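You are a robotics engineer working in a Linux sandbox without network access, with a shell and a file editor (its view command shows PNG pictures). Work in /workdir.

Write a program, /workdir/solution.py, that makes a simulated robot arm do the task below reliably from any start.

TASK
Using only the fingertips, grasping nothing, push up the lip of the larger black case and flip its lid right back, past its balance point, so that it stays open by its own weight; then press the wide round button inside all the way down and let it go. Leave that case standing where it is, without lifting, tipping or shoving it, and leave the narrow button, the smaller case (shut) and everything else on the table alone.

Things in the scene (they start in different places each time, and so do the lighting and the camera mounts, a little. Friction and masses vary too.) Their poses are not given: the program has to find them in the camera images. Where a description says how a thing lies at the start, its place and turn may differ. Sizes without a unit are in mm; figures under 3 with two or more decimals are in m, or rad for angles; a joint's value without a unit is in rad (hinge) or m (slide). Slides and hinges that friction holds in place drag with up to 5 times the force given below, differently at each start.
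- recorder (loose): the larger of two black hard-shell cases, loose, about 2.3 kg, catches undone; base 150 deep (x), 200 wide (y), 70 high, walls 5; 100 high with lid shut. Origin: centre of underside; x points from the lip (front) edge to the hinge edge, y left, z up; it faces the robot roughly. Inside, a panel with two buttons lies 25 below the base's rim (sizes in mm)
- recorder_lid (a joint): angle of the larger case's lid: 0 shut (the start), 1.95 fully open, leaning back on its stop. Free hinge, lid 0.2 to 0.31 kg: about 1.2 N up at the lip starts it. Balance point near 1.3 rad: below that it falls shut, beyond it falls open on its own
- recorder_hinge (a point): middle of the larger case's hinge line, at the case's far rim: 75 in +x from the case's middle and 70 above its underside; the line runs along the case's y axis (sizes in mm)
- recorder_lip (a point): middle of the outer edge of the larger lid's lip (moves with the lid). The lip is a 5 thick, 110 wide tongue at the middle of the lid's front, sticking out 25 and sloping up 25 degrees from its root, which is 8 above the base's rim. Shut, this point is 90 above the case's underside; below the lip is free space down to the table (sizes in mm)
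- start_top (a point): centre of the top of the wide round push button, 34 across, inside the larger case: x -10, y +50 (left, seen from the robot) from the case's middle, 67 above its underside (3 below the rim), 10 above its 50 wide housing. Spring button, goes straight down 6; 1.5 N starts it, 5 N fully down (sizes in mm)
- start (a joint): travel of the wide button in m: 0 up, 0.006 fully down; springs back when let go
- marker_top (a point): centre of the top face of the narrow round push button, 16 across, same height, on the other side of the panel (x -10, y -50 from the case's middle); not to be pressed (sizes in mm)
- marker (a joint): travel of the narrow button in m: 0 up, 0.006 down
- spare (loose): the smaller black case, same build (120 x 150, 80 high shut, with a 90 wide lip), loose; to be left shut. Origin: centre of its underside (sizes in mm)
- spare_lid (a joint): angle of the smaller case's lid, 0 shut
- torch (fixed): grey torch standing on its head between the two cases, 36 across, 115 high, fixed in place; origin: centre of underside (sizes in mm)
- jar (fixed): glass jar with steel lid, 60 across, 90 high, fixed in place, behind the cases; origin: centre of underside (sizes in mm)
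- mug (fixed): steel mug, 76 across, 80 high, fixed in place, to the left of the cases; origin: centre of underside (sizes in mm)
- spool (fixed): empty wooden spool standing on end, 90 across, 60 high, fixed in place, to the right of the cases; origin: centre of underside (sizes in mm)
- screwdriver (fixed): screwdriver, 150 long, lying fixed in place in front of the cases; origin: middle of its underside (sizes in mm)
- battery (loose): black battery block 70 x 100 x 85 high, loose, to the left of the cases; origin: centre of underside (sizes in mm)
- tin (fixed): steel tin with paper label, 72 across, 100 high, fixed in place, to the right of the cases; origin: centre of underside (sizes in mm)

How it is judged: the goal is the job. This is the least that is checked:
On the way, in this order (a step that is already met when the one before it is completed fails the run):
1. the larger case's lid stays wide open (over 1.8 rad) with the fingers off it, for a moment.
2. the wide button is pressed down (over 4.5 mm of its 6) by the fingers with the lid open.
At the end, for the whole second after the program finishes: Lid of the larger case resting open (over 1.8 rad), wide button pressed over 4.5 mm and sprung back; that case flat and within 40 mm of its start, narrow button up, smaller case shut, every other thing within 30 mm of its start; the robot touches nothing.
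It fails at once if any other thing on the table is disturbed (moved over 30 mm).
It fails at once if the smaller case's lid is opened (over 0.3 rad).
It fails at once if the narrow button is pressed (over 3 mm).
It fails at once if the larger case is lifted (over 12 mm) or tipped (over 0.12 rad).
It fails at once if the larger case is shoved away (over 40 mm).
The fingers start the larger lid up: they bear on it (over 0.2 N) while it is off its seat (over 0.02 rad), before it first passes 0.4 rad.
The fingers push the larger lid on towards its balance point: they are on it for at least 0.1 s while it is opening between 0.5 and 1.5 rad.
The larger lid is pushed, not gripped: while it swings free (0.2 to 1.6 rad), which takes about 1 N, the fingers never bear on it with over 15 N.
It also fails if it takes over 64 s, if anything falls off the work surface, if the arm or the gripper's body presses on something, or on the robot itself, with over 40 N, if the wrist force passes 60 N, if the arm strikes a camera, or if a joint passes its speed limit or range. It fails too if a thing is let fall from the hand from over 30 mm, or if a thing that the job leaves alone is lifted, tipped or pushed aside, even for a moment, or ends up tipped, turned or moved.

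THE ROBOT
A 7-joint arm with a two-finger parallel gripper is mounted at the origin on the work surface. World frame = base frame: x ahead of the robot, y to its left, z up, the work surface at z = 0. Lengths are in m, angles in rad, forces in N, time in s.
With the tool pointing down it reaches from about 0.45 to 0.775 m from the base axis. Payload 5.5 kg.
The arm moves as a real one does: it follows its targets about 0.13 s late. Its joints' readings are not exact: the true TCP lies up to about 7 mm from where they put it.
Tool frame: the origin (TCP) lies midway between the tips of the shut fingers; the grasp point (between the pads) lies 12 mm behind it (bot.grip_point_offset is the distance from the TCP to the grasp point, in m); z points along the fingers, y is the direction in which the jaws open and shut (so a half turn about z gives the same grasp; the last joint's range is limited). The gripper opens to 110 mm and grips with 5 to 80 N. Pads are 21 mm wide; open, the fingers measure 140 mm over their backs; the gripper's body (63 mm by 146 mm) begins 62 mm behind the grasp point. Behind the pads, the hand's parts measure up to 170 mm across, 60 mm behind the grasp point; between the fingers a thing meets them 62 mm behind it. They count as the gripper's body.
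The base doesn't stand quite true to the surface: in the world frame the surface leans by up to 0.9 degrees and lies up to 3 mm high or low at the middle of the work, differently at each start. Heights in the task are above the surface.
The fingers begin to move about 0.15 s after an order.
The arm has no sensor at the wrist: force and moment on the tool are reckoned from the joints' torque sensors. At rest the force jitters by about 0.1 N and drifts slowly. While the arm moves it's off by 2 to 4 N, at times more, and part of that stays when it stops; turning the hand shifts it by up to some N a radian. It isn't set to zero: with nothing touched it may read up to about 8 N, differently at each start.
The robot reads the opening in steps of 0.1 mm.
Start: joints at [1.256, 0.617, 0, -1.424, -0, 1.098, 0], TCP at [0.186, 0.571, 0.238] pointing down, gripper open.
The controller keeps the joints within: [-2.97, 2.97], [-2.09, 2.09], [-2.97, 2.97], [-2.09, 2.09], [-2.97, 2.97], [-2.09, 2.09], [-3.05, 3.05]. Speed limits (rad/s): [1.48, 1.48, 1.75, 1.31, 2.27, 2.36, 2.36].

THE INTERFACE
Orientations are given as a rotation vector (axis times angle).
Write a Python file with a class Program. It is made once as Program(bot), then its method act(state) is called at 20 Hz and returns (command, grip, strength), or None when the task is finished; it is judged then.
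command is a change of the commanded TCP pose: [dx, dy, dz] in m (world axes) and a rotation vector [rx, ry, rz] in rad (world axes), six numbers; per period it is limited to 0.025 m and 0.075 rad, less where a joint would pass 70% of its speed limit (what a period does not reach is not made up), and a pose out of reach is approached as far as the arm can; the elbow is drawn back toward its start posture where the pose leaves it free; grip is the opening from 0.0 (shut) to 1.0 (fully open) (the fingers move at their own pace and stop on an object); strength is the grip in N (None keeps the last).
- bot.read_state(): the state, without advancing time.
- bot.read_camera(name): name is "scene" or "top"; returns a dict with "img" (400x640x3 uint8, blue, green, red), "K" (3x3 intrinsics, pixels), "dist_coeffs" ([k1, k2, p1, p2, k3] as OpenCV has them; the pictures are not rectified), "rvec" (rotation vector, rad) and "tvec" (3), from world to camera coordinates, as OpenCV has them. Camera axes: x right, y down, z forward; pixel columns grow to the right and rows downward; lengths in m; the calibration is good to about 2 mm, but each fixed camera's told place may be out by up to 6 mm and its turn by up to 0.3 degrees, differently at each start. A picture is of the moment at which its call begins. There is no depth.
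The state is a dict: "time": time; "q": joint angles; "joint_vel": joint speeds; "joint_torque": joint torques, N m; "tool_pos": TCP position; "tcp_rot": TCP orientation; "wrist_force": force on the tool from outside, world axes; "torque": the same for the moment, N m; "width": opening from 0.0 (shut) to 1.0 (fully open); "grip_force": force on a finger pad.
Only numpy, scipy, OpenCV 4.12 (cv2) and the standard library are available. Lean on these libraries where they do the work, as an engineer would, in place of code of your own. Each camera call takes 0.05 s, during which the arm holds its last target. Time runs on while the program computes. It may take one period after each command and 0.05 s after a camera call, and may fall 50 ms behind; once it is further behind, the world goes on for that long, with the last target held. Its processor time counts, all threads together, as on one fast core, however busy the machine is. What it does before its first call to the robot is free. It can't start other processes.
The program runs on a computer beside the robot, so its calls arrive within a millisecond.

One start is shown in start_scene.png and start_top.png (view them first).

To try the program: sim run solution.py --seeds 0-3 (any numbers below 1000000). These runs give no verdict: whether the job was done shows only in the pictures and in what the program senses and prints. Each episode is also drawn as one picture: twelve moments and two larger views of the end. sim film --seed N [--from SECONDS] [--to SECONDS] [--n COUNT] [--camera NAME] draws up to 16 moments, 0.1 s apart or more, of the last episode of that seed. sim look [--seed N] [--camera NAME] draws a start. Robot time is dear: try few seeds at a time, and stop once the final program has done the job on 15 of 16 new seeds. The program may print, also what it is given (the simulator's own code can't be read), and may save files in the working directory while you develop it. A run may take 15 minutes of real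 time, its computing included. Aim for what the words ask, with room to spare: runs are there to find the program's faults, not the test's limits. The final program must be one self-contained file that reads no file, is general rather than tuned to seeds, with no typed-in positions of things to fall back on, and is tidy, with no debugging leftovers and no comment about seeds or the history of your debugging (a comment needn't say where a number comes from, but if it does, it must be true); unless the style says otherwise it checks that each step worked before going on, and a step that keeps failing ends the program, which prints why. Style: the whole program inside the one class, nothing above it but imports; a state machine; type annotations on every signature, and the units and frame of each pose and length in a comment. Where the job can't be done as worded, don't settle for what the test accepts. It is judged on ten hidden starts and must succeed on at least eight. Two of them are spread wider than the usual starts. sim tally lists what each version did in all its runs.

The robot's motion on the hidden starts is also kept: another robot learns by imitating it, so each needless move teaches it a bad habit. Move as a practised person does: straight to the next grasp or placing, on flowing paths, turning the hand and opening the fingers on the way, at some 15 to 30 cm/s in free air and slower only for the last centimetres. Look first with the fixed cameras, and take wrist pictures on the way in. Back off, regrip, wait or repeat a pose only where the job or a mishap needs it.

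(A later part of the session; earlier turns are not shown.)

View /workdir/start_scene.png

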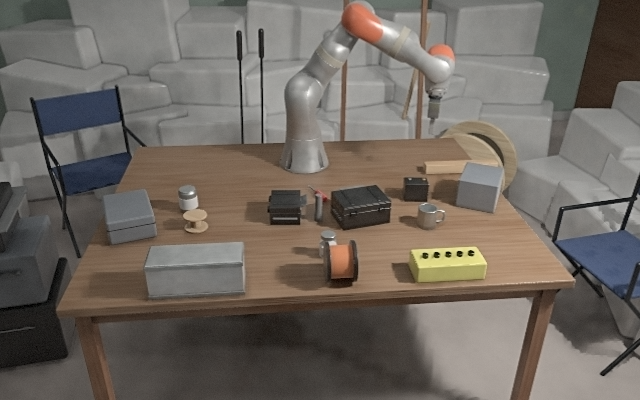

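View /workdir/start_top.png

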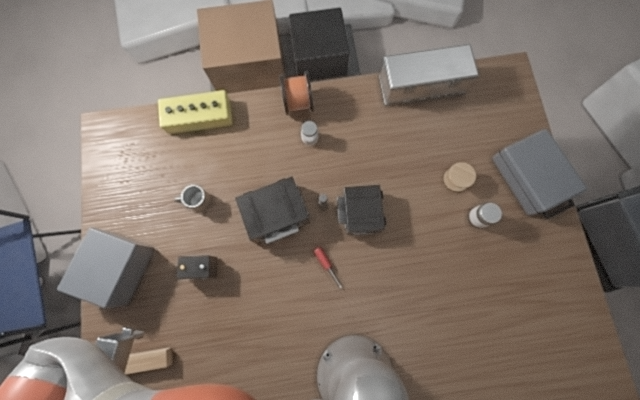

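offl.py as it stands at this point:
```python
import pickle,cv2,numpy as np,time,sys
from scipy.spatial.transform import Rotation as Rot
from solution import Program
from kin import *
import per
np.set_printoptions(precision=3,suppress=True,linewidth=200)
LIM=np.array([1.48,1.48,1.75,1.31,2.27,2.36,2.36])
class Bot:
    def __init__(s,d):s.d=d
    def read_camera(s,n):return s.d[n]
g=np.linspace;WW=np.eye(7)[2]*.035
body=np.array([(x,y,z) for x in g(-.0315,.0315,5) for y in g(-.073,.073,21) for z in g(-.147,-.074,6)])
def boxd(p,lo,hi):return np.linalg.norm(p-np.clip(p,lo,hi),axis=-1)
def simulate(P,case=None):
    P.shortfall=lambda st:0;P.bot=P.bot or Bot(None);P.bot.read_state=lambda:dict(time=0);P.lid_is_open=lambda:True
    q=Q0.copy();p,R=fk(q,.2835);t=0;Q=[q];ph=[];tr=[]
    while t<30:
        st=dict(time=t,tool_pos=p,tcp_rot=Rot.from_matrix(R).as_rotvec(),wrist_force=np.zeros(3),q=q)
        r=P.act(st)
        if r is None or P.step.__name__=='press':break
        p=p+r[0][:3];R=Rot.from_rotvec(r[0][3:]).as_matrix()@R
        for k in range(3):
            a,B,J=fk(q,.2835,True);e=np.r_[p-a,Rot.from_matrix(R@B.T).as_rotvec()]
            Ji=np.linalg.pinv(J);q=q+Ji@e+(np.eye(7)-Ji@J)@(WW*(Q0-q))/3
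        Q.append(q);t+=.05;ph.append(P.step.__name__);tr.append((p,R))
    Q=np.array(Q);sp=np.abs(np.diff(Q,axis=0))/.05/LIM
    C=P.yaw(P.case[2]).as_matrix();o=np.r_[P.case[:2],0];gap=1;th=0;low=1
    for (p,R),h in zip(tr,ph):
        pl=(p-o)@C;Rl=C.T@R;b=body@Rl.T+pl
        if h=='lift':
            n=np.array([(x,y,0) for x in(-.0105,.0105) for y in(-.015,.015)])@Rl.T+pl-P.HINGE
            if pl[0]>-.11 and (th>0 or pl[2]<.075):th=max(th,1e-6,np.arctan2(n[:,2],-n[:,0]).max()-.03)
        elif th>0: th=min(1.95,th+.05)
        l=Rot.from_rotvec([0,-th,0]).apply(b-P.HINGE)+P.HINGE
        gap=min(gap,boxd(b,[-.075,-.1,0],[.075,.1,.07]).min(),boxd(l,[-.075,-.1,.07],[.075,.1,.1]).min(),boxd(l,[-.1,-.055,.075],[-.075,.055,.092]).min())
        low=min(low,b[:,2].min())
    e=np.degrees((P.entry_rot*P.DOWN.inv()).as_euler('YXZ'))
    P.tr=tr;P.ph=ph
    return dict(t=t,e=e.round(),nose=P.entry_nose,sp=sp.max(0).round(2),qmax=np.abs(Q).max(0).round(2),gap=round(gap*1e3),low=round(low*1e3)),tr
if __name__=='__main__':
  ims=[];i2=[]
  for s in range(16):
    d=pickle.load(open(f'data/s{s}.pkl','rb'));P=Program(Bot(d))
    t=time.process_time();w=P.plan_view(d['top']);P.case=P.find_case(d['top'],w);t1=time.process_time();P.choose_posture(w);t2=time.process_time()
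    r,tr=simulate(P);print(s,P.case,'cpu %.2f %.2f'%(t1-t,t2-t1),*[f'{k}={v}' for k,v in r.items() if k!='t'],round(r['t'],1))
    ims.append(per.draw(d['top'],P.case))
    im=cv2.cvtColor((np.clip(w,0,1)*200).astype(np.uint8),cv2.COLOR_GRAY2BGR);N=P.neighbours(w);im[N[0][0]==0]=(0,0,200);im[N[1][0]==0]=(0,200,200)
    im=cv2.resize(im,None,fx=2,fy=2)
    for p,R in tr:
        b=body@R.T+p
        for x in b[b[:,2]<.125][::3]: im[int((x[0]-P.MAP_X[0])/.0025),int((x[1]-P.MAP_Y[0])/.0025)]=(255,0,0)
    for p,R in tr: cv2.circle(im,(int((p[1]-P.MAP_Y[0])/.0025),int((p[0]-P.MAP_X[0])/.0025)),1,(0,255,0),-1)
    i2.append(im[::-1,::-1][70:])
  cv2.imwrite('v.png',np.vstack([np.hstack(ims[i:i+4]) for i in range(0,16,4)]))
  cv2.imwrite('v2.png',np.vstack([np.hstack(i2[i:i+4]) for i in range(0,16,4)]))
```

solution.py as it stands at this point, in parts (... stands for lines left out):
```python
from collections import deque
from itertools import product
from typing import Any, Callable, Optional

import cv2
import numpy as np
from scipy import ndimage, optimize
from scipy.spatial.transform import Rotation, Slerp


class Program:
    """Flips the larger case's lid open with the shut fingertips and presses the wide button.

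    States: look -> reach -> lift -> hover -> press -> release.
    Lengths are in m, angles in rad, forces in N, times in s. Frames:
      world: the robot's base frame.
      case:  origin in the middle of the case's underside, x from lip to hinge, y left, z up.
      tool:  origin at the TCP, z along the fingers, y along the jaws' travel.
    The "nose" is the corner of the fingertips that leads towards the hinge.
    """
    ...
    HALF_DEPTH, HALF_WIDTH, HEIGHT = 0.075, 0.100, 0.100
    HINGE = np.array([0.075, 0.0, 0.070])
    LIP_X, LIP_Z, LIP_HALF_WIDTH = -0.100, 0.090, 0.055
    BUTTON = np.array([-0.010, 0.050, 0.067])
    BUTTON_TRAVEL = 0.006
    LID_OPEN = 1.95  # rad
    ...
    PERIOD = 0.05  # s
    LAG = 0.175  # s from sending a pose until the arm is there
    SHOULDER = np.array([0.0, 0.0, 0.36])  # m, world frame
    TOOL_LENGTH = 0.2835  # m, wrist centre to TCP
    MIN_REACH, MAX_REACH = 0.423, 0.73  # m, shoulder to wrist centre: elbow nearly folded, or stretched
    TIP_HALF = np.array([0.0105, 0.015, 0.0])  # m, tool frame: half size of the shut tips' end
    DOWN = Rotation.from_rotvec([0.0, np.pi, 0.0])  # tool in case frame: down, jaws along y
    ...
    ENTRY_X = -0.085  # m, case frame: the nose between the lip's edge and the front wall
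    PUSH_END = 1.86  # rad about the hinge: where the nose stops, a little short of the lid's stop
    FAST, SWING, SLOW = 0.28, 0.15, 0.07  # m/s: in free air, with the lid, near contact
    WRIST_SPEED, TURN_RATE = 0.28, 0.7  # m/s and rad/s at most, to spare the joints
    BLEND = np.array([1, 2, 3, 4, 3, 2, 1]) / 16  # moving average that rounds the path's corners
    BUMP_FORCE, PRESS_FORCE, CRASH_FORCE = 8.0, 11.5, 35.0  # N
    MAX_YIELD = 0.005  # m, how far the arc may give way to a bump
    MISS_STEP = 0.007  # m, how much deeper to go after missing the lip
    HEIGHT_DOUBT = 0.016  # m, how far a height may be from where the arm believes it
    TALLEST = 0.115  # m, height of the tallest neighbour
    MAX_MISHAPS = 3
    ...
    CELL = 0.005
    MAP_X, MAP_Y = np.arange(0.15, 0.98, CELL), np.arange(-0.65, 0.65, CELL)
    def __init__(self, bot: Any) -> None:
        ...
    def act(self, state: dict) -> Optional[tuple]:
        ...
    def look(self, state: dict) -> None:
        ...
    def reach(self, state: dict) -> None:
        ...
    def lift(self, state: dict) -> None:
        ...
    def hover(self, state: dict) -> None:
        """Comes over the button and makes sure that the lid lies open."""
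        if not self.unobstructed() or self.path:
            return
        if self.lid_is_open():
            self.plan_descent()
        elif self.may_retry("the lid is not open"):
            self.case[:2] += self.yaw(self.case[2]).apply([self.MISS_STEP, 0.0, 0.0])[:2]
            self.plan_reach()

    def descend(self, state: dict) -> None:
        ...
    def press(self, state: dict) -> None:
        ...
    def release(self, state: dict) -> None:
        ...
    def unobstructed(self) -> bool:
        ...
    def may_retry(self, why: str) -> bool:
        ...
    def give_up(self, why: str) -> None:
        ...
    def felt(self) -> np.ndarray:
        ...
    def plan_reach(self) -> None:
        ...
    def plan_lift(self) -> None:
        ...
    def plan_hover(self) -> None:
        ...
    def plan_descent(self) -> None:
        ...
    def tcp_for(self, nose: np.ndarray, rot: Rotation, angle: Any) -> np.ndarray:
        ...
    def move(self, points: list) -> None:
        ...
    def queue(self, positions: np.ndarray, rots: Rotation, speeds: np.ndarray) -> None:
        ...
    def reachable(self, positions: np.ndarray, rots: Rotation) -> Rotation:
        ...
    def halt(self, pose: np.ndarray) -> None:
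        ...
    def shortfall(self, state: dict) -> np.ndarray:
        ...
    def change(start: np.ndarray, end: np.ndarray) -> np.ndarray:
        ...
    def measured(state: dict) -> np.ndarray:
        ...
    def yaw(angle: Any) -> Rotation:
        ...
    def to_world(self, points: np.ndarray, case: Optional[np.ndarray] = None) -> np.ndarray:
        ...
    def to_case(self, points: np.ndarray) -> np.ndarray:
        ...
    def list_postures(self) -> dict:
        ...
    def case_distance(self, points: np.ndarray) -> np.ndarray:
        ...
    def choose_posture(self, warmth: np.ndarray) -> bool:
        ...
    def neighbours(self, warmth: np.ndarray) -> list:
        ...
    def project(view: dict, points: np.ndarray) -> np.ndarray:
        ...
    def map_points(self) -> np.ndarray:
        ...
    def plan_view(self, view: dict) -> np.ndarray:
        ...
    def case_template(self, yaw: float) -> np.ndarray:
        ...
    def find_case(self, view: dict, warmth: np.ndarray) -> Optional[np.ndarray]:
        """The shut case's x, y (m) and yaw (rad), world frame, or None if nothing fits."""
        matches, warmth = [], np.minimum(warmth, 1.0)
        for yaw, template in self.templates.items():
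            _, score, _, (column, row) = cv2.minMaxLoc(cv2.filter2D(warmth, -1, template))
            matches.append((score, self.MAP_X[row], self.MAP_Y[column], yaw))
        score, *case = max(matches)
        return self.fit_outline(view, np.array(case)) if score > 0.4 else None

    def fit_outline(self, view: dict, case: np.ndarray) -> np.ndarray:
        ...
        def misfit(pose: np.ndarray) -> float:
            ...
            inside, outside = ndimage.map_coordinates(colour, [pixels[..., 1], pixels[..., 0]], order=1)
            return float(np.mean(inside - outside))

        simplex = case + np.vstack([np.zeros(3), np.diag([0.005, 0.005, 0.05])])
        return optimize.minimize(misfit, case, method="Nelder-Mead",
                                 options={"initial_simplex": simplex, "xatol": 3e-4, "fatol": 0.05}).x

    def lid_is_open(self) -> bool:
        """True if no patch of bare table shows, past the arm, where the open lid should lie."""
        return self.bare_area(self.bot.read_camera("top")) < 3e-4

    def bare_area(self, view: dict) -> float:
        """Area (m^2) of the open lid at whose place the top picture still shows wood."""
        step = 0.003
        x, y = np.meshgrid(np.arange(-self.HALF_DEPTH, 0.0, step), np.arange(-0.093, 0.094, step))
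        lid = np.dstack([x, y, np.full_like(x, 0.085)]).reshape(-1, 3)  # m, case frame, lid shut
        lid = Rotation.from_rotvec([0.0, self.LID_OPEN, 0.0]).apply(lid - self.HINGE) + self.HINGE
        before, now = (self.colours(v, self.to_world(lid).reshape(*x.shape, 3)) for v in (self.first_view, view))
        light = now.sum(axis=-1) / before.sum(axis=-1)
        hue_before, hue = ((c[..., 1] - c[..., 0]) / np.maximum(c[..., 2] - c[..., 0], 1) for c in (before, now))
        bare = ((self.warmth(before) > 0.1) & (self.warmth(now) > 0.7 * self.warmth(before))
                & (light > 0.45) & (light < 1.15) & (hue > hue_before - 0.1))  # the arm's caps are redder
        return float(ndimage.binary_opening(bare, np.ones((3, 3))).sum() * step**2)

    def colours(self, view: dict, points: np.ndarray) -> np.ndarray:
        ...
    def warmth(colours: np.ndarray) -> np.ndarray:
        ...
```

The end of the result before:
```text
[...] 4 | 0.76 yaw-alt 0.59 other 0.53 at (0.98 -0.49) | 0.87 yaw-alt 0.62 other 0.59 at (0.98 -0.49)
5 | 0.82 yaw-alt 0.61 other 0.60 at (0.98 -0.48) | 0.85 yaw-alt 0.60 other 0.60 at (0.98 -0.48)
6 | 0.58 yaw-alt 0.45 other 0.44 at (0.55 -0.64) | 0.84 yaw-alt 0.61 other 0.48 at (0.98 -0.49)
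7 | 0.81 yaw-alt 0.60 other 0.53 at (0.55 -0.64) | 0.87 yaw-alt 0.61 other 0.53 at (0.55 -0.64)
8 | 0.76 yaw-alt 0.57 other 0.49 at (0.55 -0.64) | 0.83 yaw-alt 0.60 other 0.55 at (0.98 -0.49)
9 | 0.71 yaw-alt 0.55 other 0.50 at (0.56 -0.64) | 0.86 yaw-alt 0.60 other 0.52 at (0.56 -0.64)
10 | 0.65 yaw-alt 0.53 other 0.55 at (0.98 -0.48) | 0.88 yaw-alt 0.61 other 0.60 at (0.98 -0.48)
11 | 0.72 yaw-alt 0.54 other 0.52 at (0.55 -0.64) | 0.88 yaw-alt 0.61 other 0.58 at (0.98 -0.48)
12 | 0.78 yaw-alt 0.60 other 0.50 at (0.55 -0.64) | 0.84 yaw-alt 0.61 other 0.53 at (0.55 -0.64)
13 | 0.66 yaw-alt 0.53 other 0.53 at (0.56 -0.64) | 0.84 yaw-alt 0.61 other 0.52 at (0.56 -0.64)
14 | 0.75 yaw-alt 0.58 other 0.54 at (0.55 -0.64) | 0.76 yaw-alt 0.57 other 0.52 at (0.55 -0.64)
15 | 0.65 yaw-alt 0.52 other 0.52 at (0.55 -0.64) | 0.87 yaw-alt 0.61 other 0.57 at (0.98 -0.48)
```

```bash
cd /workdir; python3 - <<'E'
s=open('solution.py').read()
s=s.replace('''        matches, warmth = [], np.minimum(warmth, 1.0)
''','''        wood = np.clip((warmth - 0.35) / 0.4, 0.0, 1.0)
        in_reach = (np.hypot(self.MAP_X[:, None], self.MAP_Y) < 0.8).astype(np.uint8)
        matches = []
''').replace("cv2.minMaxLoc(cv2.filter2D(warmth, -1, template))","cv2.minMaxLoc(cv2.filter2D(wood, -1, template), in_reach)").replace("score > 0.4 else","score > 0.55 else")
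a=s.index("    def lid_is_open");b=s.index("        step = 0.003")
s=s[:a]+'''    def lid_is_open(self, view: dict) -> bool:
        """True if no patch of bare table shows, past the arm, where the open lid should lie."""
'''+s[b:]
s=s.replace("        step = 0.003\n","        step = 0.003  # m\n").replace("return float(ndimage.binary_opening(bare, np.ones((3, 3))).sum() * step**2)","return bool(ndimage.binary_opening(bare, np.ones((3, 3))).sum() * step**2 < 3e-4)").replace("if self.lid_is_open():",'if self.lid_is_open(self.bot.read_camera("top")):')
s=s.replace("look -> reach -> lift -> hover -> press","look -> reach -> lift -> hover -> descend -> press")
s=s.replace("from typing import Any, Callable, Optional","from typing import Any, Callable, Optional")
open('solution.py','w').write(s)
E
sed -i 's/lid_is_open=lambda:True/lid_is_open=lambda v:True/; s/def read_camera(s,n):return s.d\[n\]/def read_camera(s,n):return s.d and s.d[n]/' offl.py; python3 offl.py | cut -c1-190; cat solution.py; awk 'length>115' solution.py
```

```text
from collections import deque
from itertools import product
from typing import Any, Callable, Optional

import cv2
import numpy as np
from scipy import ndimage, optimize
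from scipy.spatial.transform import Rotation, Slerp


class Program:
    """Flips the larger case's lid open with the shut fingertips and presses the wide button.

    States: look -> reach -> lift -> hover -> descend -> press -> release.
    Lengths are in m, angles in rad, forces in N, times in s. Frames:
      world: the robot's base frame.
      case:  origin in the middle of the case's underside, x from lip to hinge, y left, z up.
      tool:  origin at the TCP, z along the fingers, y along the jaws' travel.
    The "nose" is the corner of the fingertips that leads towards the hinge.
    """

    # The case (m, case frame).
    HALF_DEPTH, HALF_WIDTH, HEIGHT = 0.075, 0.100, 0.100
    HINGE = np.array([0.075, 0.0, 0.070])
    LIP_X, LIP_Z, LIP_HALF_WIDTH = -0.100, 0.090, 0.055
    BUTTON = np.array([-0.010, 0.050, 0.067])
    BUTTON_TRAVEL = 0.006
    LID_OPEN = 1.95  # rad

    # The robot.
    PERIOD = 0.05  # s
    LAG = 0.175  # s from sending a pose until the arm is there
    SHOULDER = np.array([0.0, 0.0, 0.36])  # m, world frame
    TOOL_LENGTH = 0.2835  # m, wrist centre to TCP
    MIN_REACH, MAX_REACH = 0.423, 0.73  # m, shoulder to wrist centre: elbow nearly folded, or stretched
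    TIP_HALF = np.array([0.0105, 0.015, 0.0])  # m, tool frame: half size of the shut tips' end
    DOWN = Rotation.from_rotvec([0.0, np.pi, 0.0])  # tool in case frame: down, jaws along y

    # The motion.
    ENTRY_X = -0.085  # m, case frame: the nose between the lip's edge and the front wall
    PUSH_END = 1.86  # rad about the hinge: where the nose stops, a little short of the lid's stop
    FAST, SWING, SLOW = 0.28, 0.15, 0.07  # m/s: in free air, with the lid, near contact
    WRIST_SPEED, TURN_RATE = 0.28, 0.7  # m/s and rad/s at most, to spare the joints
    BLEND = np.array([1, 2, 3, 4, 3, 2, 1]) / 16  # moving average that rounds the path's corners
    BUMP_FORCE, PRESS_FORCE, CRASH_FORCE = 8.0, 11.5, 35.0  # N
    MAX_YIELD = 0.005  # m, how far the arc may give way to a bump
    MISS_STEP = 0.007  # m, how much deeper to go after missing the lip
    HEIGHT_DOUBT = 0.016  # m, how far a height may be from where the arm believes it
    TALLEST = 0.115  # m, height of the tallest neighbour
    MAX_MISHAPS = 3

    # The plan view made from the top picture (m, world frame, at the height of the shut lid).
    CELL = 0.005
    MAP_X, MAP_Y = np.arange(0.15, 0.98, CELL), np.arange(-0.65, 0.65, CELL)

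    def __init__(self, bot: Any) -> None:
        self.bot = bot
        self.templates = {yaw: self.case_template(yaw) for yaw in np.arange(-1.4, 1.41, 0.1)}
        self.postures = self.list_postures()
        self.step: Optional[Callable[[dict], None]] = self.look
        self.mishaps = 0
        self.case = np.zeros(3)  # x, y (m) and yaw (rad) of the case, world frame
        self.entry_rot = self.DOWN  # tool in case frame when it goes under the lip
        self.entry_nose = np.zeros(3)  # m, case frame
        self.first_view: dict = {}
        # Poses below are TCP position (m) and quaternion, world frame.
        self.path: deque = deque()  # still to come, one per period
        self.recent: deque = deque(maxlen=len(self.BLEND))  # being blended
        self.sent = np.zeros(7)  # last commanded
        self.history: deque = deque(maxlen=8)  # time (s) and pose of the last commands
        self.forces: deque = deque(maxlen=6)  # N, world frame
        self.rest_force = np.zeros(3)  # N, world frame: the reading with nothing touched
        self.yielded = 0.0  # m that the arc has been moved outwards
        self.pressed = False

    # ------------------------------------------------------------------ state machine

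    def act(self, state: dict) -> Optional[tuple]:
        """Runs the current state, then commands the next pose on the path, fingers shut."""
        if not self.recent:
            self.sent = self.measured(state)
            self.halt(self.sent)
            self.rest_force = np.array(state["wrist_force"])
        self.forces.append(np.array(state["wrist_force"]))
        self.step(state)
        if self.step is None:
            return None
        self.recent.append(self.path.popleft() if self.path else self.recent[-1].copy())
        last, self.sent = self.sent, self.BLEND @ np.array(self.recent)
        self.history.append(np.r_[self.bot.read_state()["time"], self.sent])
        return self.change(last, self.sent) + 0.2 * self.shortfall(state), 0.0, 20.0

    def look(self, state: dict) -> None:
        """Finds the case, chooses how to hold the hand and sets off for the lip."""
        view = self.bot.read_camera("top")
        warmth = self.plan_view(view)
        case = self.find_case(view, warmth)
        if case is None:
            self.may_retry("the larger case is not to be seen")
            return
        self.case, self.first_view = case, view
        if self.choose_posture(warmth):
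            self.plan_reach()
        else:
            self.give_up("the hand has no way in under the lip")

    def reach(self, state: dict) -> None:
        """Travels to the front of the lip."""
        if not self.unobstructed() or self.path:
            return
        if state["width"] < 0.05:
            self.plan_lift()
        else:
            self.give_up("the fingers have not shut")

    def lift(self, state: dict) -> None:
        """Scoops under the lip and carries the lid over, giving way if the case resists."""
        outward = self.to_case(np.array(state["tool_pos"])) - self.HINGE
        outward = self.yaw(self.case[2]).apply(outward * [1, 0, 1] / np.hypot(outward[0], outward[2]))
        if self.felt() @ outward > self.BUMP_FORCE and self.yielded < self.MAX_YIELD:
            self.yielded += 0.001
            for pose in (*self.recent, *self.path):
                pose[:3] += 0.001 * outward
        if self.unobstructed() and not self.path:
            self.plan_hover()

    def hover(self, state: dict) -> None:
        """Comes over the button and makes sure that the lid lies open."""
        if not self.unobstructed() or self.path:
            return
        if self.lid_is_open(self.bot.read_camera("top")):
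            self.plan_descent()
        elif self.may_retry("the lid is not open"):
            self.case[:2] += self.yaw(self.case[2]).apply([self.MISS_STEP, 0.0, 0.0])[:2]
            self.plan_reach()

    def descend(self, state: dict) -> None:
        """Comes down to just above the button."""
        if self.unobstructed() and not self.path:
            self.rest_force = np.mean(self.forces, axis=0)
            self.step = self.press

    def press(self, state: dict) -> None:
        """Presses, ever slower as the spring's force grows, until the button is on its stop."""
        self.rest_force[2] = min(self.rest_force[2], np.mean(self.forces, axis=0)[2])
        force = self.felt()[2]
        height = state["tool_pos"][2] - (self.BUTTON[2] - self.BUTTON_TRAVEL)
        if force < self.PRESS_FORCE and height > -self.HEIGHT_DOUBT:
            speed = np.interp(force, [1.2, 2.7, 4.2], [0.017, 0.008, 0.0037])
            self.halt(self.sent - [0, 0, speed * self.PERIOD, 0, 0, 0, 0])
            return
        self.pressed = force >= self.PRESS_FORCE and height < self.HEIGHT_DOUBT
        self.move([(self.BUTTON + [0.0, 0.0, 0.070], self.DOWN, self.SWING)])
        self.step = self.release

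    def release(self, state: dict) -> None:
        """Lets the button go and rises clear of the case."""
        if self.path or np.linalg.norm(state["tool_pos"] - self.recent[-1][:3]) > 0.005:
            return
        if self.pressed:
            print("Done: the lid is open and the button has been pressed.")
            self.step = None
        elif self.may_retry("the button's stop was not felt where it should be"):
            self.step = self.hover

    def unobstructed(self) -> bool:
        """Ends the program if the hand has run into something."""
        if np.linalg.norm(self.felt()) > self.CRASH_FORCE:
            self.give_up("the hand has run into something")
        return self.step is not None

    def may_retry(self, why: str) -> bool:
        """Counts a mishap, and ends the program if there have been too many."""
        self.mishaps += 1
        if self.mishaps > self.MAX_MISHAPS:
            self.give_up(why)
            return False
        print(f"Trying again: {why}.")
        return True

    def give_up(self, why: str) -> None:
        print(f"Stopped: {why}.")
        self.step = None

    def felt(self) -> np.ndarray:
        """Contact force on the tool (N, world frame)."""
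        return np.mean(list(self.forces)[-2:], axis=0) - self.rest_force

    # ------------------------------------------------------------------ paths

    def plan_reach(self) -> None:
        """Queues a sweep round the base, over the neighbours and down to the front of the lip."""
        start = self.path[-1] if self.path else self.recent[-1]
        nose = np.array([self.LIP_X - 0.030, self.entry_nose[1], self.LIP_Z + 0.015])
        goal = self.to_world(self.tcp_for(nose, self.entry_rot, 0.0))
        (r0, a0), (r1, a1) = ((np.hypot(p[0], p[1]), np.arctan2(p[1], p[0])) for p in (start, goal))
        u = np.linspace(0.0, 1.0, 60)[1:]
        to_go = (1 - u) * np.hypot(r1 - r0, r1 * (a1 - a0))
        radius, bearing = r0 + (r1 - r0) * u, a0 + (a1 - a0) * u
        cruise = start[2] + (self.TALLEST + 0.075 - start[2]) * u
        height = goal[2] + (cruise - goal[2]) * np.sqrt(1 - np.clip(1 - to_go / 0.12, 0, 1) ** 2)
        ends = Rotation.concatenate([self.yaw(-a0) * Rotation.from_quat(start[3:]),
                                     self.yaw(self.case[2] - a1) * self.entry_rot])
        self.queue(np.c_[radius * np.cos(bearing), radius * np.sin(bearing), height],
                   self.yaw(bearing) * Slerp([0, 1], ends)(u),
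                   np.interp(height, [goal[2], goal[2] + 0.06], [self.SWING, self.FAST]))
        self.step = self.reach

    def plan_lift(self) -> None:
        """Queues the scoop under the lip and the nose's arc about the hinge.

        The fingers hardly slip on the lid, so whatever touches it must not move towards the hinge
        or it would shove the case: the hand turns upright more slowly than the lid rises, and the
        nose creeps outwards along the lip.
        """
        _, y, z = self.entry_nose
        noses = [[self.LIP_X - 0.014, y, z + 0.012], [self.LIP_X, y, z], self.entry_nose]
        angles = np.linspace(0.0, self.PUSH_END, 28)
        radii = np.interp(angles, [0.0, 0.25, 0.55, self.PUSH_END], [self.HINGE[0] - self.ENTRY_X, 0.159, 0.159, 0.168])
        arc = self.HINGE + np.c_[-radii * np.cos(angles), np.full_like(radii, y), radii * np.sin(angles)]
        noses, angles = np.vstack([noses, arc]), np.r_[np.zeros(len(noses)), angles]
        upright = Rotation.from_rotvec([0.0, -0.15, 0.0]) * self.DOWN
        rots = Slerp([0, 1], Rotation.concatenate([self.entry_rot, upright]))(
            np.interp(angles, [0.3, self.PUSH_END], [0.0, 1.0]))
        heading = self.yaw(self.case[2])
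        rots = heading.inv() * self.reachable(self.to_world(self.tcp_for(noses, rots, angles)), heading * rots)
        speeds = np.interp(angles, [0.1, 0.3, 1.5, self.PUSH_END],
                           [self.SLOW, self.SWING, self.SWING, 0.6 * self.SWING])
        speeds[0] = self.SWING
        self.move(list(zip(self.tcp_for(noses, rots, angles), rots, speeds)))
        self.rest_force, self.yielded = np.mean(self.forces, axis=0), 0.0
        self.step = self.lift

    def plan_hover(self) -> None:
        """Queues a curve that leaves the lid level, backwards, and ends going down to the button."""
        start, goal = self.to_case(self.recent[-1][:3]), self.BUTTON + [0.0, 0.0, 0.060]
        corner = np.r_[goal[:2], start[2]]
        first = self.yaw(-self.case[2]) * Rotation.from_quat(self.recent[-1][3:])
        turn = Slerp([0, 1], Rotation.concatenate([first, self.DOWN]))
        self.move([((1 - u)**2 * start + 2 * u * (1 - u) * corner + u**2 * goal, turn(u), 0.8 * self.FAST)
                   for u in np.linspace(0.0, 1.0, 13)[1:]])
        self.step = self.hover

    def plan_descent(self) -> None:
        """Queues the way down to the button, slowing as it comes near."""
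        self.move([(self.BUTTON + [0.0, 0.0, height], self.DOWN, speed)
                   for height, speed in ((0.030, self.SWING), (0.012, self.SLOW), (0.008, 0.02))])
        self.rest_force = np.mean(self.forces, axis=0)
        self.step = self.descend

    def tcp_for(self, nose: np.ndarray, rot: Rotation, angle: Any) -> np.ndarray:
        """The TCP (m, case frame) that puts the nose there, at that angle about the hinge."""
        inward = rot.inv().apply(np.stack([np.cos(angle), np.zeros_like(angle), -np.sin(angle)], axis=-1))
        side = np.clip(5 * inward[..., 1:2], -1, 1)
        return nose - rot.apply(self.TIP_HALF * ([-1, 0, 0] + side * [0, 1, 0]))

    def move(self, points: list) -> None:
        """Queues waypoints of TCP position (m), orientation and speed (m/s), case frame."""
        positions, rots, speeds = zip(*points)
        self.queue(self.to_world(np.array(positions)),
                   self.yaw(self.case[2]) * Rotation.concatenate(rots), np.array(speeds))

    def queue(self, positions: np.ndarray, rots: Rotation, speeds: np.ndarray) -> None:
        """Samples world-frame waypoints once per period and adds them to the path."""
        start = self.path[-1] if self.path else self.recent[-1]
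        rots = Rotation.concatenate([Rotation.from_quat(start[3:]), self.reachable(positions, rots)])
        positions = np.vstack([start[:3], positions])
        wrists = positions - rots.apply([0.0, 0.0, self.TOOL_LENGTH])
        spans = np.max([np.linalg.norm(np.diff(positions, axis=0), axis=1) / speeds,
                        np.linalg.norm(np.diff(wrists, axis=0), axis=1) / self.WRIST_SPEED,
                        (rots[1:] * rots[:-1].inv()).magnitude() / self.TURN_RATE], axis=0)
        times = np.r_[0.0, np.cumsum(spans + 1e-6)]
        ticks = np.linspace(0.0, times[-1], max(round(times[-1] / self.PERIOD), 1) + 1)[1:]
        track = np.column_stack([np.interp(ticks, times, axis) for axis in positions.T])
        last = start[3:]
        for position, quat in zip(track, Slerp(times, rots)(ticks).as_quat()):
            last = quat if quat @ last > 0 else -quat
            self.path.append(np.r_[position, last])

    def reachable(self, positions: np.ndarray, rots: Rotation) -> Rotation:
        """Tilts the tool (world frame) just enough to keep the elbow within its range."""
        out = positions - self.SHOULDER
        span = np.linalg.norm(out, axis=1)
        least, most = (np.arccos(np.clip((span**2 + self.TOOL_LENGTH**2 - reach**2) / (2 * span * self.TOOL_LENGTH),
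                                         -1, 1)) for reach in (self.MIN_REACH, self.MAX_REACH))
        axis = rots.apply([0.0, 0.0, 1.0])
        normal = np.cross(out, axis)
        sine = np.linalg.norm(normal, axis=1)
        bend = np.arctan2(sine, np.sum(out * axis, axis=1))
        return Rotation.from_rotvec(normal * ((np.clip(bend, least, most) - bend) / (sine + 1e-9))[:, None]) * rots

    def halt(self, pose: np.ndarray) -> None:
        """Drops the path and commands this pose (world frame) without blending."""
        self.path.clear()
        self.recent.extend(pose.copy() for _ in self.BLEND)

    def shortfall(self, state: dict) -> np.ndarray:
        """Motion (m and rad, world frame) that the controller has dropped at a joint's speed limit."""
        times, *poses = np.array(self.history).T
        expected = np.array([np.interp(state["time"] - self.LAG, times, axis) for axis in poses])
        error = self.change(self.measured(state), expected)
        slack = np.repeat([0.002, 0.008], 3)
        return error - np.clip(error, -slack, slack)

    @staticmethod
    def change(start: np.ndarray, end: np.ndarray) -> np.ndarray:
        """Shift (m) and rotation vector (rad) from one pose to another, world frame."""
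        turn = Rotation.from_quat(end[3:]) * Rotation.from_quat(start[3:]).inv()
        return np.r_[end[:3] - start[:3], turn.as_rotvec()]

    @staticmethod
    def measured(state: dict) -> np.ndarray:
        """TCP position (m) and quaternion, world frame."""
        return np.r_[state["tool_pos"], Rotation.from_rotvec(state["tcp_rot"]).as_quat()]

    @staticmethod
    def yaw(angle: Any) -> Rotation:
        return Rotation.from_rotvec(np.multiply.outer(angle, [0.0, 0.0, 1.0]))

    def to_world(self, points: np.ndarray, case: Optional[np.ndarray] = None) -> np.ndarray:
        """Case frame to world frame (m), for the case as found unless another pose is given."""
        x, y, yaw = self.case if case is None else case
        return points @ self.yaw(yaw).as_matrix().T + [x, y, 0.0]

    def to_case(self, points: np.ndarray) -> np.ndarray:
        """World frame to case frame (m)."""
        return (points - [*self.case[:2], 0.0]) @ self.yaw(self.case[2]).as_matrix()

    # ------------------------------------------------------------------ how to hold the hand

    def list_postures(self) -> dict:
        """Ways of putting the fingertips under the lip that keep the hand's body off the case.

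        Leaning straight back is best, but near the base the elbow only allows it if the wrist
        also swings out to one side. All positions are in m, case frame.
        """
        grid = np.array(list(product(np.radians([15, 20, 25, 30, 35, 40]),
                                     np.radians(np.arange(-60, 61, 5)),
                                     np.radians([-30, -20, -10, 0, 10, 20, 30]),
                                     [-0.030, -0.015, 0.0, 0.015, 0.030])))
        lean, swing, roll, y = grid.T
        rots = Rotation.from_euler("YXZ", np.c_[-lean, swing, roll]) * self.DOWN
        # Low enough for the fingers' sloping side to pass under the lip's edge.
        z = np.maximum(self.LIP_Z - 0.005 - (self.ENTRY_X - self.LIP_X + 0.006) / np.tan(lean), 0.048)
        noses = np.c_[np.full_like(y, self.ENTRY_X), y, z]
        tcps = self.tcp_for(noses, rots, 0.0)

        # Points on the hand, tool frame.
        body = list(product([-0.032, 0.0, 0.032], np.linspace(-0.073, 0.073, 9), [-0.074, -0.11, -0.147]))
        flange = [(0.052 * np.cos(a), 0.052 * np.sin(a), h)
                  for a in np.arange(8) * np.pi / 4 for h in (-0.16, -0.20)]
        fingers = list(product([-0.011, 0.011], [-0.015, 0.015], [0.0, -0.035]))
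        hand = np.einsum("nij,kj->nki", rots.as_matrix(), body + flange + fingers) + tcps[:, None]
        bulk = hand[:, :-len(fingers)]
        gap, lowest = self.case_distance(bulk).min(axis=1), bulk[..., 2].min(axis=1)
        cost = (2.0 * np.abs(lean - np.radians(37)) + swing**2 + 0.3 * np.abs(swing)
                + 0.3 * np.abs(roll) + 4.0 * np.abs(y)
                + 3000.0 * np.maximum(0.035 - gap, 0)**2 + 30.0 * np.maximum(0.050 - lowest, 0))
        keep = (gap > 0.010) & (lowest > 0.022)
        wrists = tcps - rots.apply([0.0, 0.0, self.TOOL_LENGTH])
        hand = np.hstack([hand, hand + [-0.028, 0.0, 0.012]])  # also where the scoop begins
        return {"rot": rots[keep], "nose": noses[keep], "wrist": wrists[keep],
                "hand": hand[keep], "cost": cost[keep]}

    def case_distance(self, points: np.ndarray) -> np.ndarray:
        """Distance (m) from case-frame points to the shut case with its lip."""
        boxes = (([-self.HALF_DEPTH, -self.HALF_WIDTH, 0.0], [self.HALF_DEPTH, self.HALF_WIDTH, self.HEIGHT]),
                 ([self.LIP_X, -self.LIP_HALF_WIDTH, self.HINGE[2]], [0.0, self.LIP_HALF_WIDTH, self.LIP_Z]))
        return np.min([np.linalg.norm(points - np.clip(points, low, high), axis=-1)
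                       for low, high in boxes], axis=0)

    def choose_posture(self, warmth: np.ndarray) -> bool:
        """Picks the best posture that the arm can reach and that keeps off the neighbours."""
        options = self.postures
        wrists = self.to_world(options["wrist"]) - self.SHOULDER
        index = np.flatnonzero(np.linalg.norm(wrists, axis=1) > self.MIN_REACH)
        if not index.size:
            return False
        hand = self.to_world(options["hand"][index])
        cells = np.rint((hand[..., :2] - [self.MAP_X[0], self.MAP_Y[0]]) / self.CELL).astype(int)
        cells = np.clip(cells, 0, np.array(warmth.shape) - 1)
        gap = np.min([np.maximum(room[cells[..., 0], cells[..., 1]], hand[..., 2] - height).min(axis=1)
                      for room, height in self.neighbours(warmth)], axis=0)
        # With the tool near the arm's upright plane it would line up with the forearm as it comes
        # upright, and the wrist's joints would have to spin.
        sideways = np.cross([0.0, 0.0, 1.0], wrists[index])
        fingers = (self.yaw(self.case[2]) * options["rot"][index]).apply([0.0, 0.0, 1.0])
        skew = np.abs(np.sum(fingers * sideways, axis=1)) / np.linalg.norm(sideways, axis=1)
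        best = index[np.argmin(options["cost"][index] + 2000.0 * np.maximum(0.040 - gap, 0)**2
                               + 4.0 * np.maximum(0.45 - skew, 0))]
        self.entry_rot, self.entry_nose = options["rot"][best], options["nose"][best]
        return True

    def neighbours(self, warmth: np.ndarray) -> list:
        """Maps of the distance (m) to the other things, each with their greatest height (m)."""
        grey = (warmth < 0.5) & (self.case_distance(self.to_case(self.map_points())) > 0.018)
        red = warmth > 1.7  # the screwdriver's handle
        return [(ndimage.distance_transform_edt(~ndimage.binary_opening(mask, np.ones((3, 3)))) * self.CELL, height)
                for mask, height in ((grey, self.TALLEST), (red, 0.030))]

    # ------------------------------------------------------------------ vision

    @staticmethod
    def project(view: dict, points: np.ndarray) -> np.ndarray:
        """Pixels (column, row) of world-frame points (m)."""
        pixels, _ = cv2.projectPoints(points.reshape(-1, 3), np.array(view["rvec"]), np.array(view["tvec"]),
                                      np.array(view["K"]), np.array(view["dist_coeffs"]))
        return pixels.reshape(*points.shape[:-1], 2)

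    def map_points(self) -> np.ndarray:
        """The cells of the plan view (m, world frame)."""
        x, y = np.meshgrid(self.MAP_X, self.MAP_Y, indexing="ij")
        return np.dstack([x, y, np.full_like(x, self.HEIGHT)])

    def plan_view(self, view: dict) -> np.ndarray:
        """Map of colour warmth: about 1 on the wood, lit or in shadow, and 0 on grey or black."""
        warmth = self.warmth(self.colours(view, self.map_points()))
        return warmth / np.median(warmth)

    def case_template(self, yaw: float) -> np.ndarray:
        """Filter that compares a band outside the outline of lid and lip with one inside."""
        u, v = np.mgrid[-29:30, -29:30] * self.CELL
        x, y = u * np.cos(yaw) + v * np.sin(yaw), v * np.cos(yaw) - u * np.sin(yaw)
        lid = np.maximum(np.abs(x) - self.HALF_DEPTH, np.abs(y) - self.HALF_WIDTH)
        lip = np.maximum(np.maximum(self.LIP_X - x, x), np.abs(y) - self.LIP_HALF_WIDTH)
        distance = np.minimum(lid, lip)
        inside, outside = (distance < 0) & (distance > -0.03), (distance > 0) & (distance < 0.02)
        return (outside / outside.sum() - inside / inside.sum()).astype(np.float32)

    def find_case(self, view: dict, warmth: np.ndarray) -> Optional[np.ndarray]:
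        """The shut case's x, y (m) and yaw (rad), world frame, or None if nothing fits."""
        wood = np.clip((warmth - 0.35) / 0.4, 0.0, 1.0)
        in_reach = (np.hypot(self.MAP_X[:, None], self.MAP_Y) < 0.8).astype(np.uint8)
        matches = []
        for yaw, template in self.templates.items():
            _, score, _, (column, row) = cv2.minMaxLoc(cv2.filter2D(wood, -1, template), in_reach)
            matches.append((score, self.MAP_X[row], self.MAP_Y[column], yaw))
        score, *case = max(matches)
        return self.fit_outline(view, np.array(case)) if score > 0.55 else None

    def fit_outline(self, view: dict, case: np.ndarray) -> np.ndarray:
        """Refines the case's pose so that its outline lies where the wood's colour ends."""
        eye = Rotation.from_rotvec(view["rvec"]).inv().apply(-np.array(view["tvec"]))  # m, world frame
        eye = self.yaw(-case[2]).apply(eye - [*case[:2], 0.0])  # m, case frame
        # Straight edges: both ends (m, case frame) and the outward normal.
        edges = [([self.HALF_DEPTH, -0.09, self.HEIGHT], [self.HALF_DEPTH, 0.09, self.HEIGHT], [1, 0, 0]),
                 ([self.LIP_X, -0.045, self.LIP_Z], [self.LIP_X, 0.045, self.LIP_Z], [-1, 0, 0])]
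        for side in (-1, 1):
            z = 0.0 if side * eye[1] > self.HALF_WIDTH else self.HEIGHT
            edges.append(([-0.065, side * self.HALF_WIDTH, z], [0.065, side * self.HALF_WIDTH, z], [0, side, 0]))
        points = np.vstack([np.linspace(a, b, 25) for a, b, _ in edges])
        across = 0.005 * np.repeat([normal for _, _, normal in edges], 25, axis=0)
        pairs = np.stack([points - across, points + across])
        colour = cv2.GaussianBlur(view["img"][..., 2].astype(np.float32) - view["img"][..., 0], (0, 0), 0.8)

        def misfit(pose: np.ndarray) -> float:
            pixels = self.project(view, self.to_world(pairs, pose))
            inside, outside = ndimage.map_coordinates(colour, [pixels[..., 1], pixels[..., 0]], order=1)
            return float(np.mean(inside - outside))

        simplex = case + np.vstack([np.zeros(3), np.diag([0.005, 0.005, 0.05])])
        return optimize.minimize(misfit, case, method="Nelder-Mead",
                                 options={"initial_simplex": simplex, "xatol": 3e-4, "fatol": 0.05}).x

    def lid_is_open(self, view: dict) -> bool:
        """True if no patch of bare table shows, past the arm, where the open lid should lie."""
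        step = 0.003  # m
        x, y = np.meshgrid(np.arange(-self.HALF_DEPTH, 0.0, step), np.arange(-0.093, 0.094, step))
        lid = np.dstack([x, y, np.full_like(x, 0.085)]).reshape(-1, 3)  # m, case frame, lid shut
        lid = Rotation.from_rotvec([0.0, self.LID_OPEN, 0.0]).apply(lid - self.HINGE) + self.HINGE
        before, now = (self.colours(v, self.to_world(lid).reshape(*x.shape, 3)) for v in (self.first_view, view))
        light = now.sum(axis=-1) / before.sum(axis=-1)
        hue_before, hue = ((c[..., 1] - c[..., 0]) / np.maximum(c[..., 2] - c[..., 0], 1) for c in (before, now))
        bare = ((self.warmth(before) > 0.1) & (self.warmth(now) > 0.7 * self.warmth(before))
                & (light > 0.45) & (light < 1.15) & (hue > hue_before - 0.1))  # the arm's caps are redder
        return bool(ndimage.binary_opening(bare, np.ones((3, 3))).sum() * step**2 < 3e-4)

    def colours(self, view: dict, points: np.ndarray) -> np.ndarray:
        """Blue, green and red (each above 0) seen at a grid of world-frame points (m)."""
        pixels = self.project(view, points).astype(np.float32)
        return cv2.remap(view["img"].astype(np.float32), pixels, None, cv2.INTER_LINEAR) + 5

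    @staticmethod
    def warmth(colours: np.ndarray) -> np.ndarray:
        """Excess of red over blue: 0 for grey and black, and the same on lit and shaded wood."""
        return (colours[..., 2] - colours[..., 0]) / (colours[..., 2] + colours[..., 0])
        radii = np.interp(angles, [0.0, 0.25, 0.55, self.PUSH_END], [self.HINGE[0] - self.ENTRY_X, 0.159, 0.159, 0.168])
        least, most = (np.arccos(np.clip((span**2 + self.TOOL_LENGTH**2 - reach**2) / (2 * span * self.TOOL_LENGTH),
        return [(ndimage.distance_transform_edt(~ndimage.binary_opening(mask, np.ones((3, 3)))) * self.CELL, height)
Traceback (most recent call last):
  File "/workdir/offl.py", line 45, in <module>
    r,tr=simulate(P);print(s,P.case,'cpu %.2f %.2f'%(t1-t,t2-t1),*[f'{k}={v}' for k,v in r.items() if k!='t'],round(r['t'],1))
         ~~~~~~~~^^^
  File "/workdir/offl.py", line 19, in simulate
    r=P.act(st)
  File "/workdir/solution.py", line 85, in act
    self.step(state)
    ~~~~~~~~~^^^^^^^
  File "/workdir/solution.py", line 111, in reach
    if state["width"] < 0.05:
       ~~~~~^^^^^^^^^
KeyError: 'width'
```

```bash
cd /workdir; python3 - <<'E'
s=open('solution.py').read()
def r(a,b):
    global s
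    assert a in s,a
    s=s.replace(a,b)
r("        radii = np.interp(angles, [0.0, 0.25, 0.55, self.PUSH_END], [self","        radii = np.interp(angles, [0.0, 0.25, 0.55, self.PUSH_END],\n                          [self")
r('''        least, most = (np.arccos(np.clip((span**2 + self.TOOL_LENGTH**2 - reach**2) / (2 * span * self.TOOL_LENGTH),
                                         -1, 1)) for reach in (self.MIN_REACH, self.MAX_REACH))
''','''        reach = np.array([[self.MIN_REACH], [self.MAX_REACH]])
        cosine = (span**2 + self.TOOL_LENGTH**2 - reach**2) / (2 * span * self.TOOL_LENGTH)
        least, most = np.arccos(np.clip(cosine, -1, 1))  # rad between the tool and the line from the shoulder
''')
r('''        return [(ndimage.distance_transform_edt(~ndimage.binary_opening(mask, np.ones((3, 3)))) * self.CELL, height)
                for mask, height in ((grey, self.TALLEST), (red, 0.030))]
''','''        masks = (ndimage.binary_opening(mask, np.ones((3, 3))) for mask in (grey, red))
        return [(ndimage.distance_transform_edt(~mask) * self.CELL, height)
                for mask, height in zip(masks, (self.TALLEST, 0.030))]
''')
r('''        start = self.path[-1] if self.path else self.recent[-1]
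        nose = np.array([self.LIP_X - 0.030, self.entry_nose[1], self.LIP_Z + 0.015])
        goal = self.to_world(self.tcp_for(nose, self.entry_rot, 0.0))
''','''        start = self.recent[-1]  # pose, world frame
        nose = np.array([self.LIP_X - 0.030, self.entry_nose[1], self.LIP_Z + 0.015])  # m, case frame
        goal = self.to_world(self.tcp_for(nose, self.entry_rot, 0.0))  # m, world frame
        # Radius (m), bearing (rad) and height (m) about the base axis.
''')
r("        start = self.path[-1] if self.path else self.recent[-1]\n","        start = self.recent[-1]\n")
r("Samples world-frame waypoints once per period and adds them to the path.","Makes the path from world-frame waypoints (m, m/s), sampled once per period.")
r("nose creeps outwards along the lip.\n","nose creeps outwards along the lip. Positions and radii are in m, case frame.\n")
r("self.BUTTON + [0.0, 0.0, 0.060]\n","self.BUTTON + [0.0, 0.0, 0.060]  # m, case frame\n")
r("Queues the way down to the button, slowing as it comes near.","Queues the way down to the button: heights above it (m) and speeds (m/s).")
r("self.BUTTON_TRAVEL)\n","self.BUTTON_TRAVEL)  # m above the stop\n")
r("[0.017, 0.008, 0.0037])\n","[0.017, 0.008, 0.0037])  # m/s\n")
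r("        outward = self.to_case(np.array(state[\"tool_pos\"])) - self.HINGE\n        outward = self.yaw(self.case[2]).apply(outward * [1, 0, 1] / np.hypot(outward[0], outward[2]))","        x, _, z = self.to_case(np.array(state[\"tool_pos\"])) - self.HINGE  # m, case frame\n        outward = self.yaw(self.case[2]).apply([x, 0.0, z]) / np.hypot(x, z)  # unit vector, world frame")
r("# Points on the hand, tool frame.","# Points on the hand (m, tool frame).")
r("slack = np.repeat([0.002, 0.008], 3)","slack = np.repeat([0.002, 0.008], 3)  # m and rad")
r("and the same on lit and shaded wood","and much the same on lit and shaded wood")
r("lean, swing, roll, y = grid.T","lean, swing, roll, y = grid.T  # rad, rad, rad, m along the lip")
open('solution.py','w').write(s)
E
sed -i 's/wrist_force=np.zeros(3),q=q/wrist_force=np.zeros(3),q=q,width=0/' offl.py
python3 - <<'E'
from offl import *
for s in range(16):
    d=pickle.load(open(f'data/s{s}.pkl','rb'));P=Program(Bot(d));r,tr=simulate(P);N=P.neighbours(P.plan_view(d['top']))
    B=np.vstack([np.vstack([body@R.T+p,p]) for p,R in tr]);c=np.rint((B[:,:2]-[P.MAP_X[0],P.MAP_Y[0]])/.005).astype(int).clip(0,np.array(N[0][0].shape)-1)
    print(s,P.case,r['e'],r['sp'].max(),'case gap',r['gap'],'low',r['low'],'neighbour gap',[round(1e3*np.maximum(m[c[:,0],c[:,1]],B[:,2]-h).min()) for m,h in N])
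E
sim run solution.py --seeds 100-103
```

```text
0 [ 0.527  0.283 -0.387] [-35.   0.   0.] 0.47 case gap 38 low 92 neighbour gap [36, 293]
1 [ 0.594 -0.211  0.374] [-35.   0.   0.] 0.58 case gap 38 low 92 neighbour gap [50, 140]
2 [0.508 0.29  0.141] [-35. -20.   0.] 0.53 case gap 22 low 72 neighbour gap [20, 305]
3 [ 0.471 -0.233 -0.258] [-35.  35. -20.] 0.46 case gap 26 low 44 neighbour gap [73, 123]
4 [ 0.627  0.105 -0.159] [-35. -10.  -0.] 0.61 case gap 30 low 82 neighbour gap [80, 74]
5 [ 0.563 -0.225 -0.106] [-35.  15. -10.] 0.57 case gap 34 low 69 neighbour gap [55, 167]
6 [0.473 0.262 0.021] [-40. -20.  10.] 0.5 case gap 32 low 64 neighbour gap [38, 235]
7 [ 0.603 -0.203 -0.121] [-40.  15. -10.] 0.78 case gap 34 low 68 neighbour gap [43, 126]
8 [0.49  0.272 0.413] [-35. -35.  20.] 0.5 case gap 26 low 44 neighbour gap [74, 210]
9 [ 0.442 -0.239  0.197] [-40.  15.  -0.] 0.46 case gap 34 low 76 neighbour gap [47, 330]
10 [ 0.566  0.163 -0.203] [-35.  -5.   0.] 0.59 case gap 36 low 86 neighbour gap [90, 146]
11 [ 0.539  0.173 -0.807] [-35.   0.   0.] 0.37 case gap 38 low 92 neighbour gap [46, 262]
12 [ 0.57  -0.234 -0.128] [-35.  10. -10.] 0.67 case gap 35 low 74 neighbour gap [56, 302]
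13 [ 0.525 -0.095  0.151] [-35.  25. -20.] 0.49 case gap 32 low 52 neighbour gap [98, 88]
14 [ 0.585 -0.257  0.324] [-35.  -5.   0.] 0.63 case gap 37 low 87 neighbour gap [34, 276]
15 [ 0.514  0.141 -0.265] [-35. -15.  10.] 0.46 case gap 34 low 69 neighbour gap [96, 275]
seed 100: ran (11.12 s, 0.07 s of it while the program computed)
  peaks (forces smoothed over 0.04 s; joint_speed as a share of its limit): {'wrist_N': 18.61, 'joint_speed': 0.5}
  printed:
    Done: the lid is open and the button has been pressed.
seed 101: ran (12.5 s)
  peaks (forces smoothed over 0.04 s; joint_speed as a share of its limit): {'wrist_N': 18.37, 'joint_speed': 0.64}
  printed:
    Done: the lid is open and the button has been pressed.
seed 102: ran (10.7 s, 0.05 s of it while the program computed)
  peaks (forces smoothed over 0.04 s; joint_speed as a share of its limit): {'wrist_N': 17.36, 'joint_speed': 0.55}
  printed:
    Done: the lid is open and the button has been pressed.
seed 103: ran (13.0 s)
  peaks (forces smoothed over 0.04 s; joint_speed as a share of its limit): {'wrist_N': 20.56, 'joint_speed': 0.41}
  printed:
    Done: the lid is open and the button has been pressed.
seed 100 drawn, picture: /workdir/pics/film_33_100.png
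seed 101 drawn, picture: /workdir/pics/film_33_101.png
seed 102 drawn, picture: /workdir/pics/film_33_102.png
seed 103 drawn, picture: /workdir/pics/film_33_103.png
4 run
```

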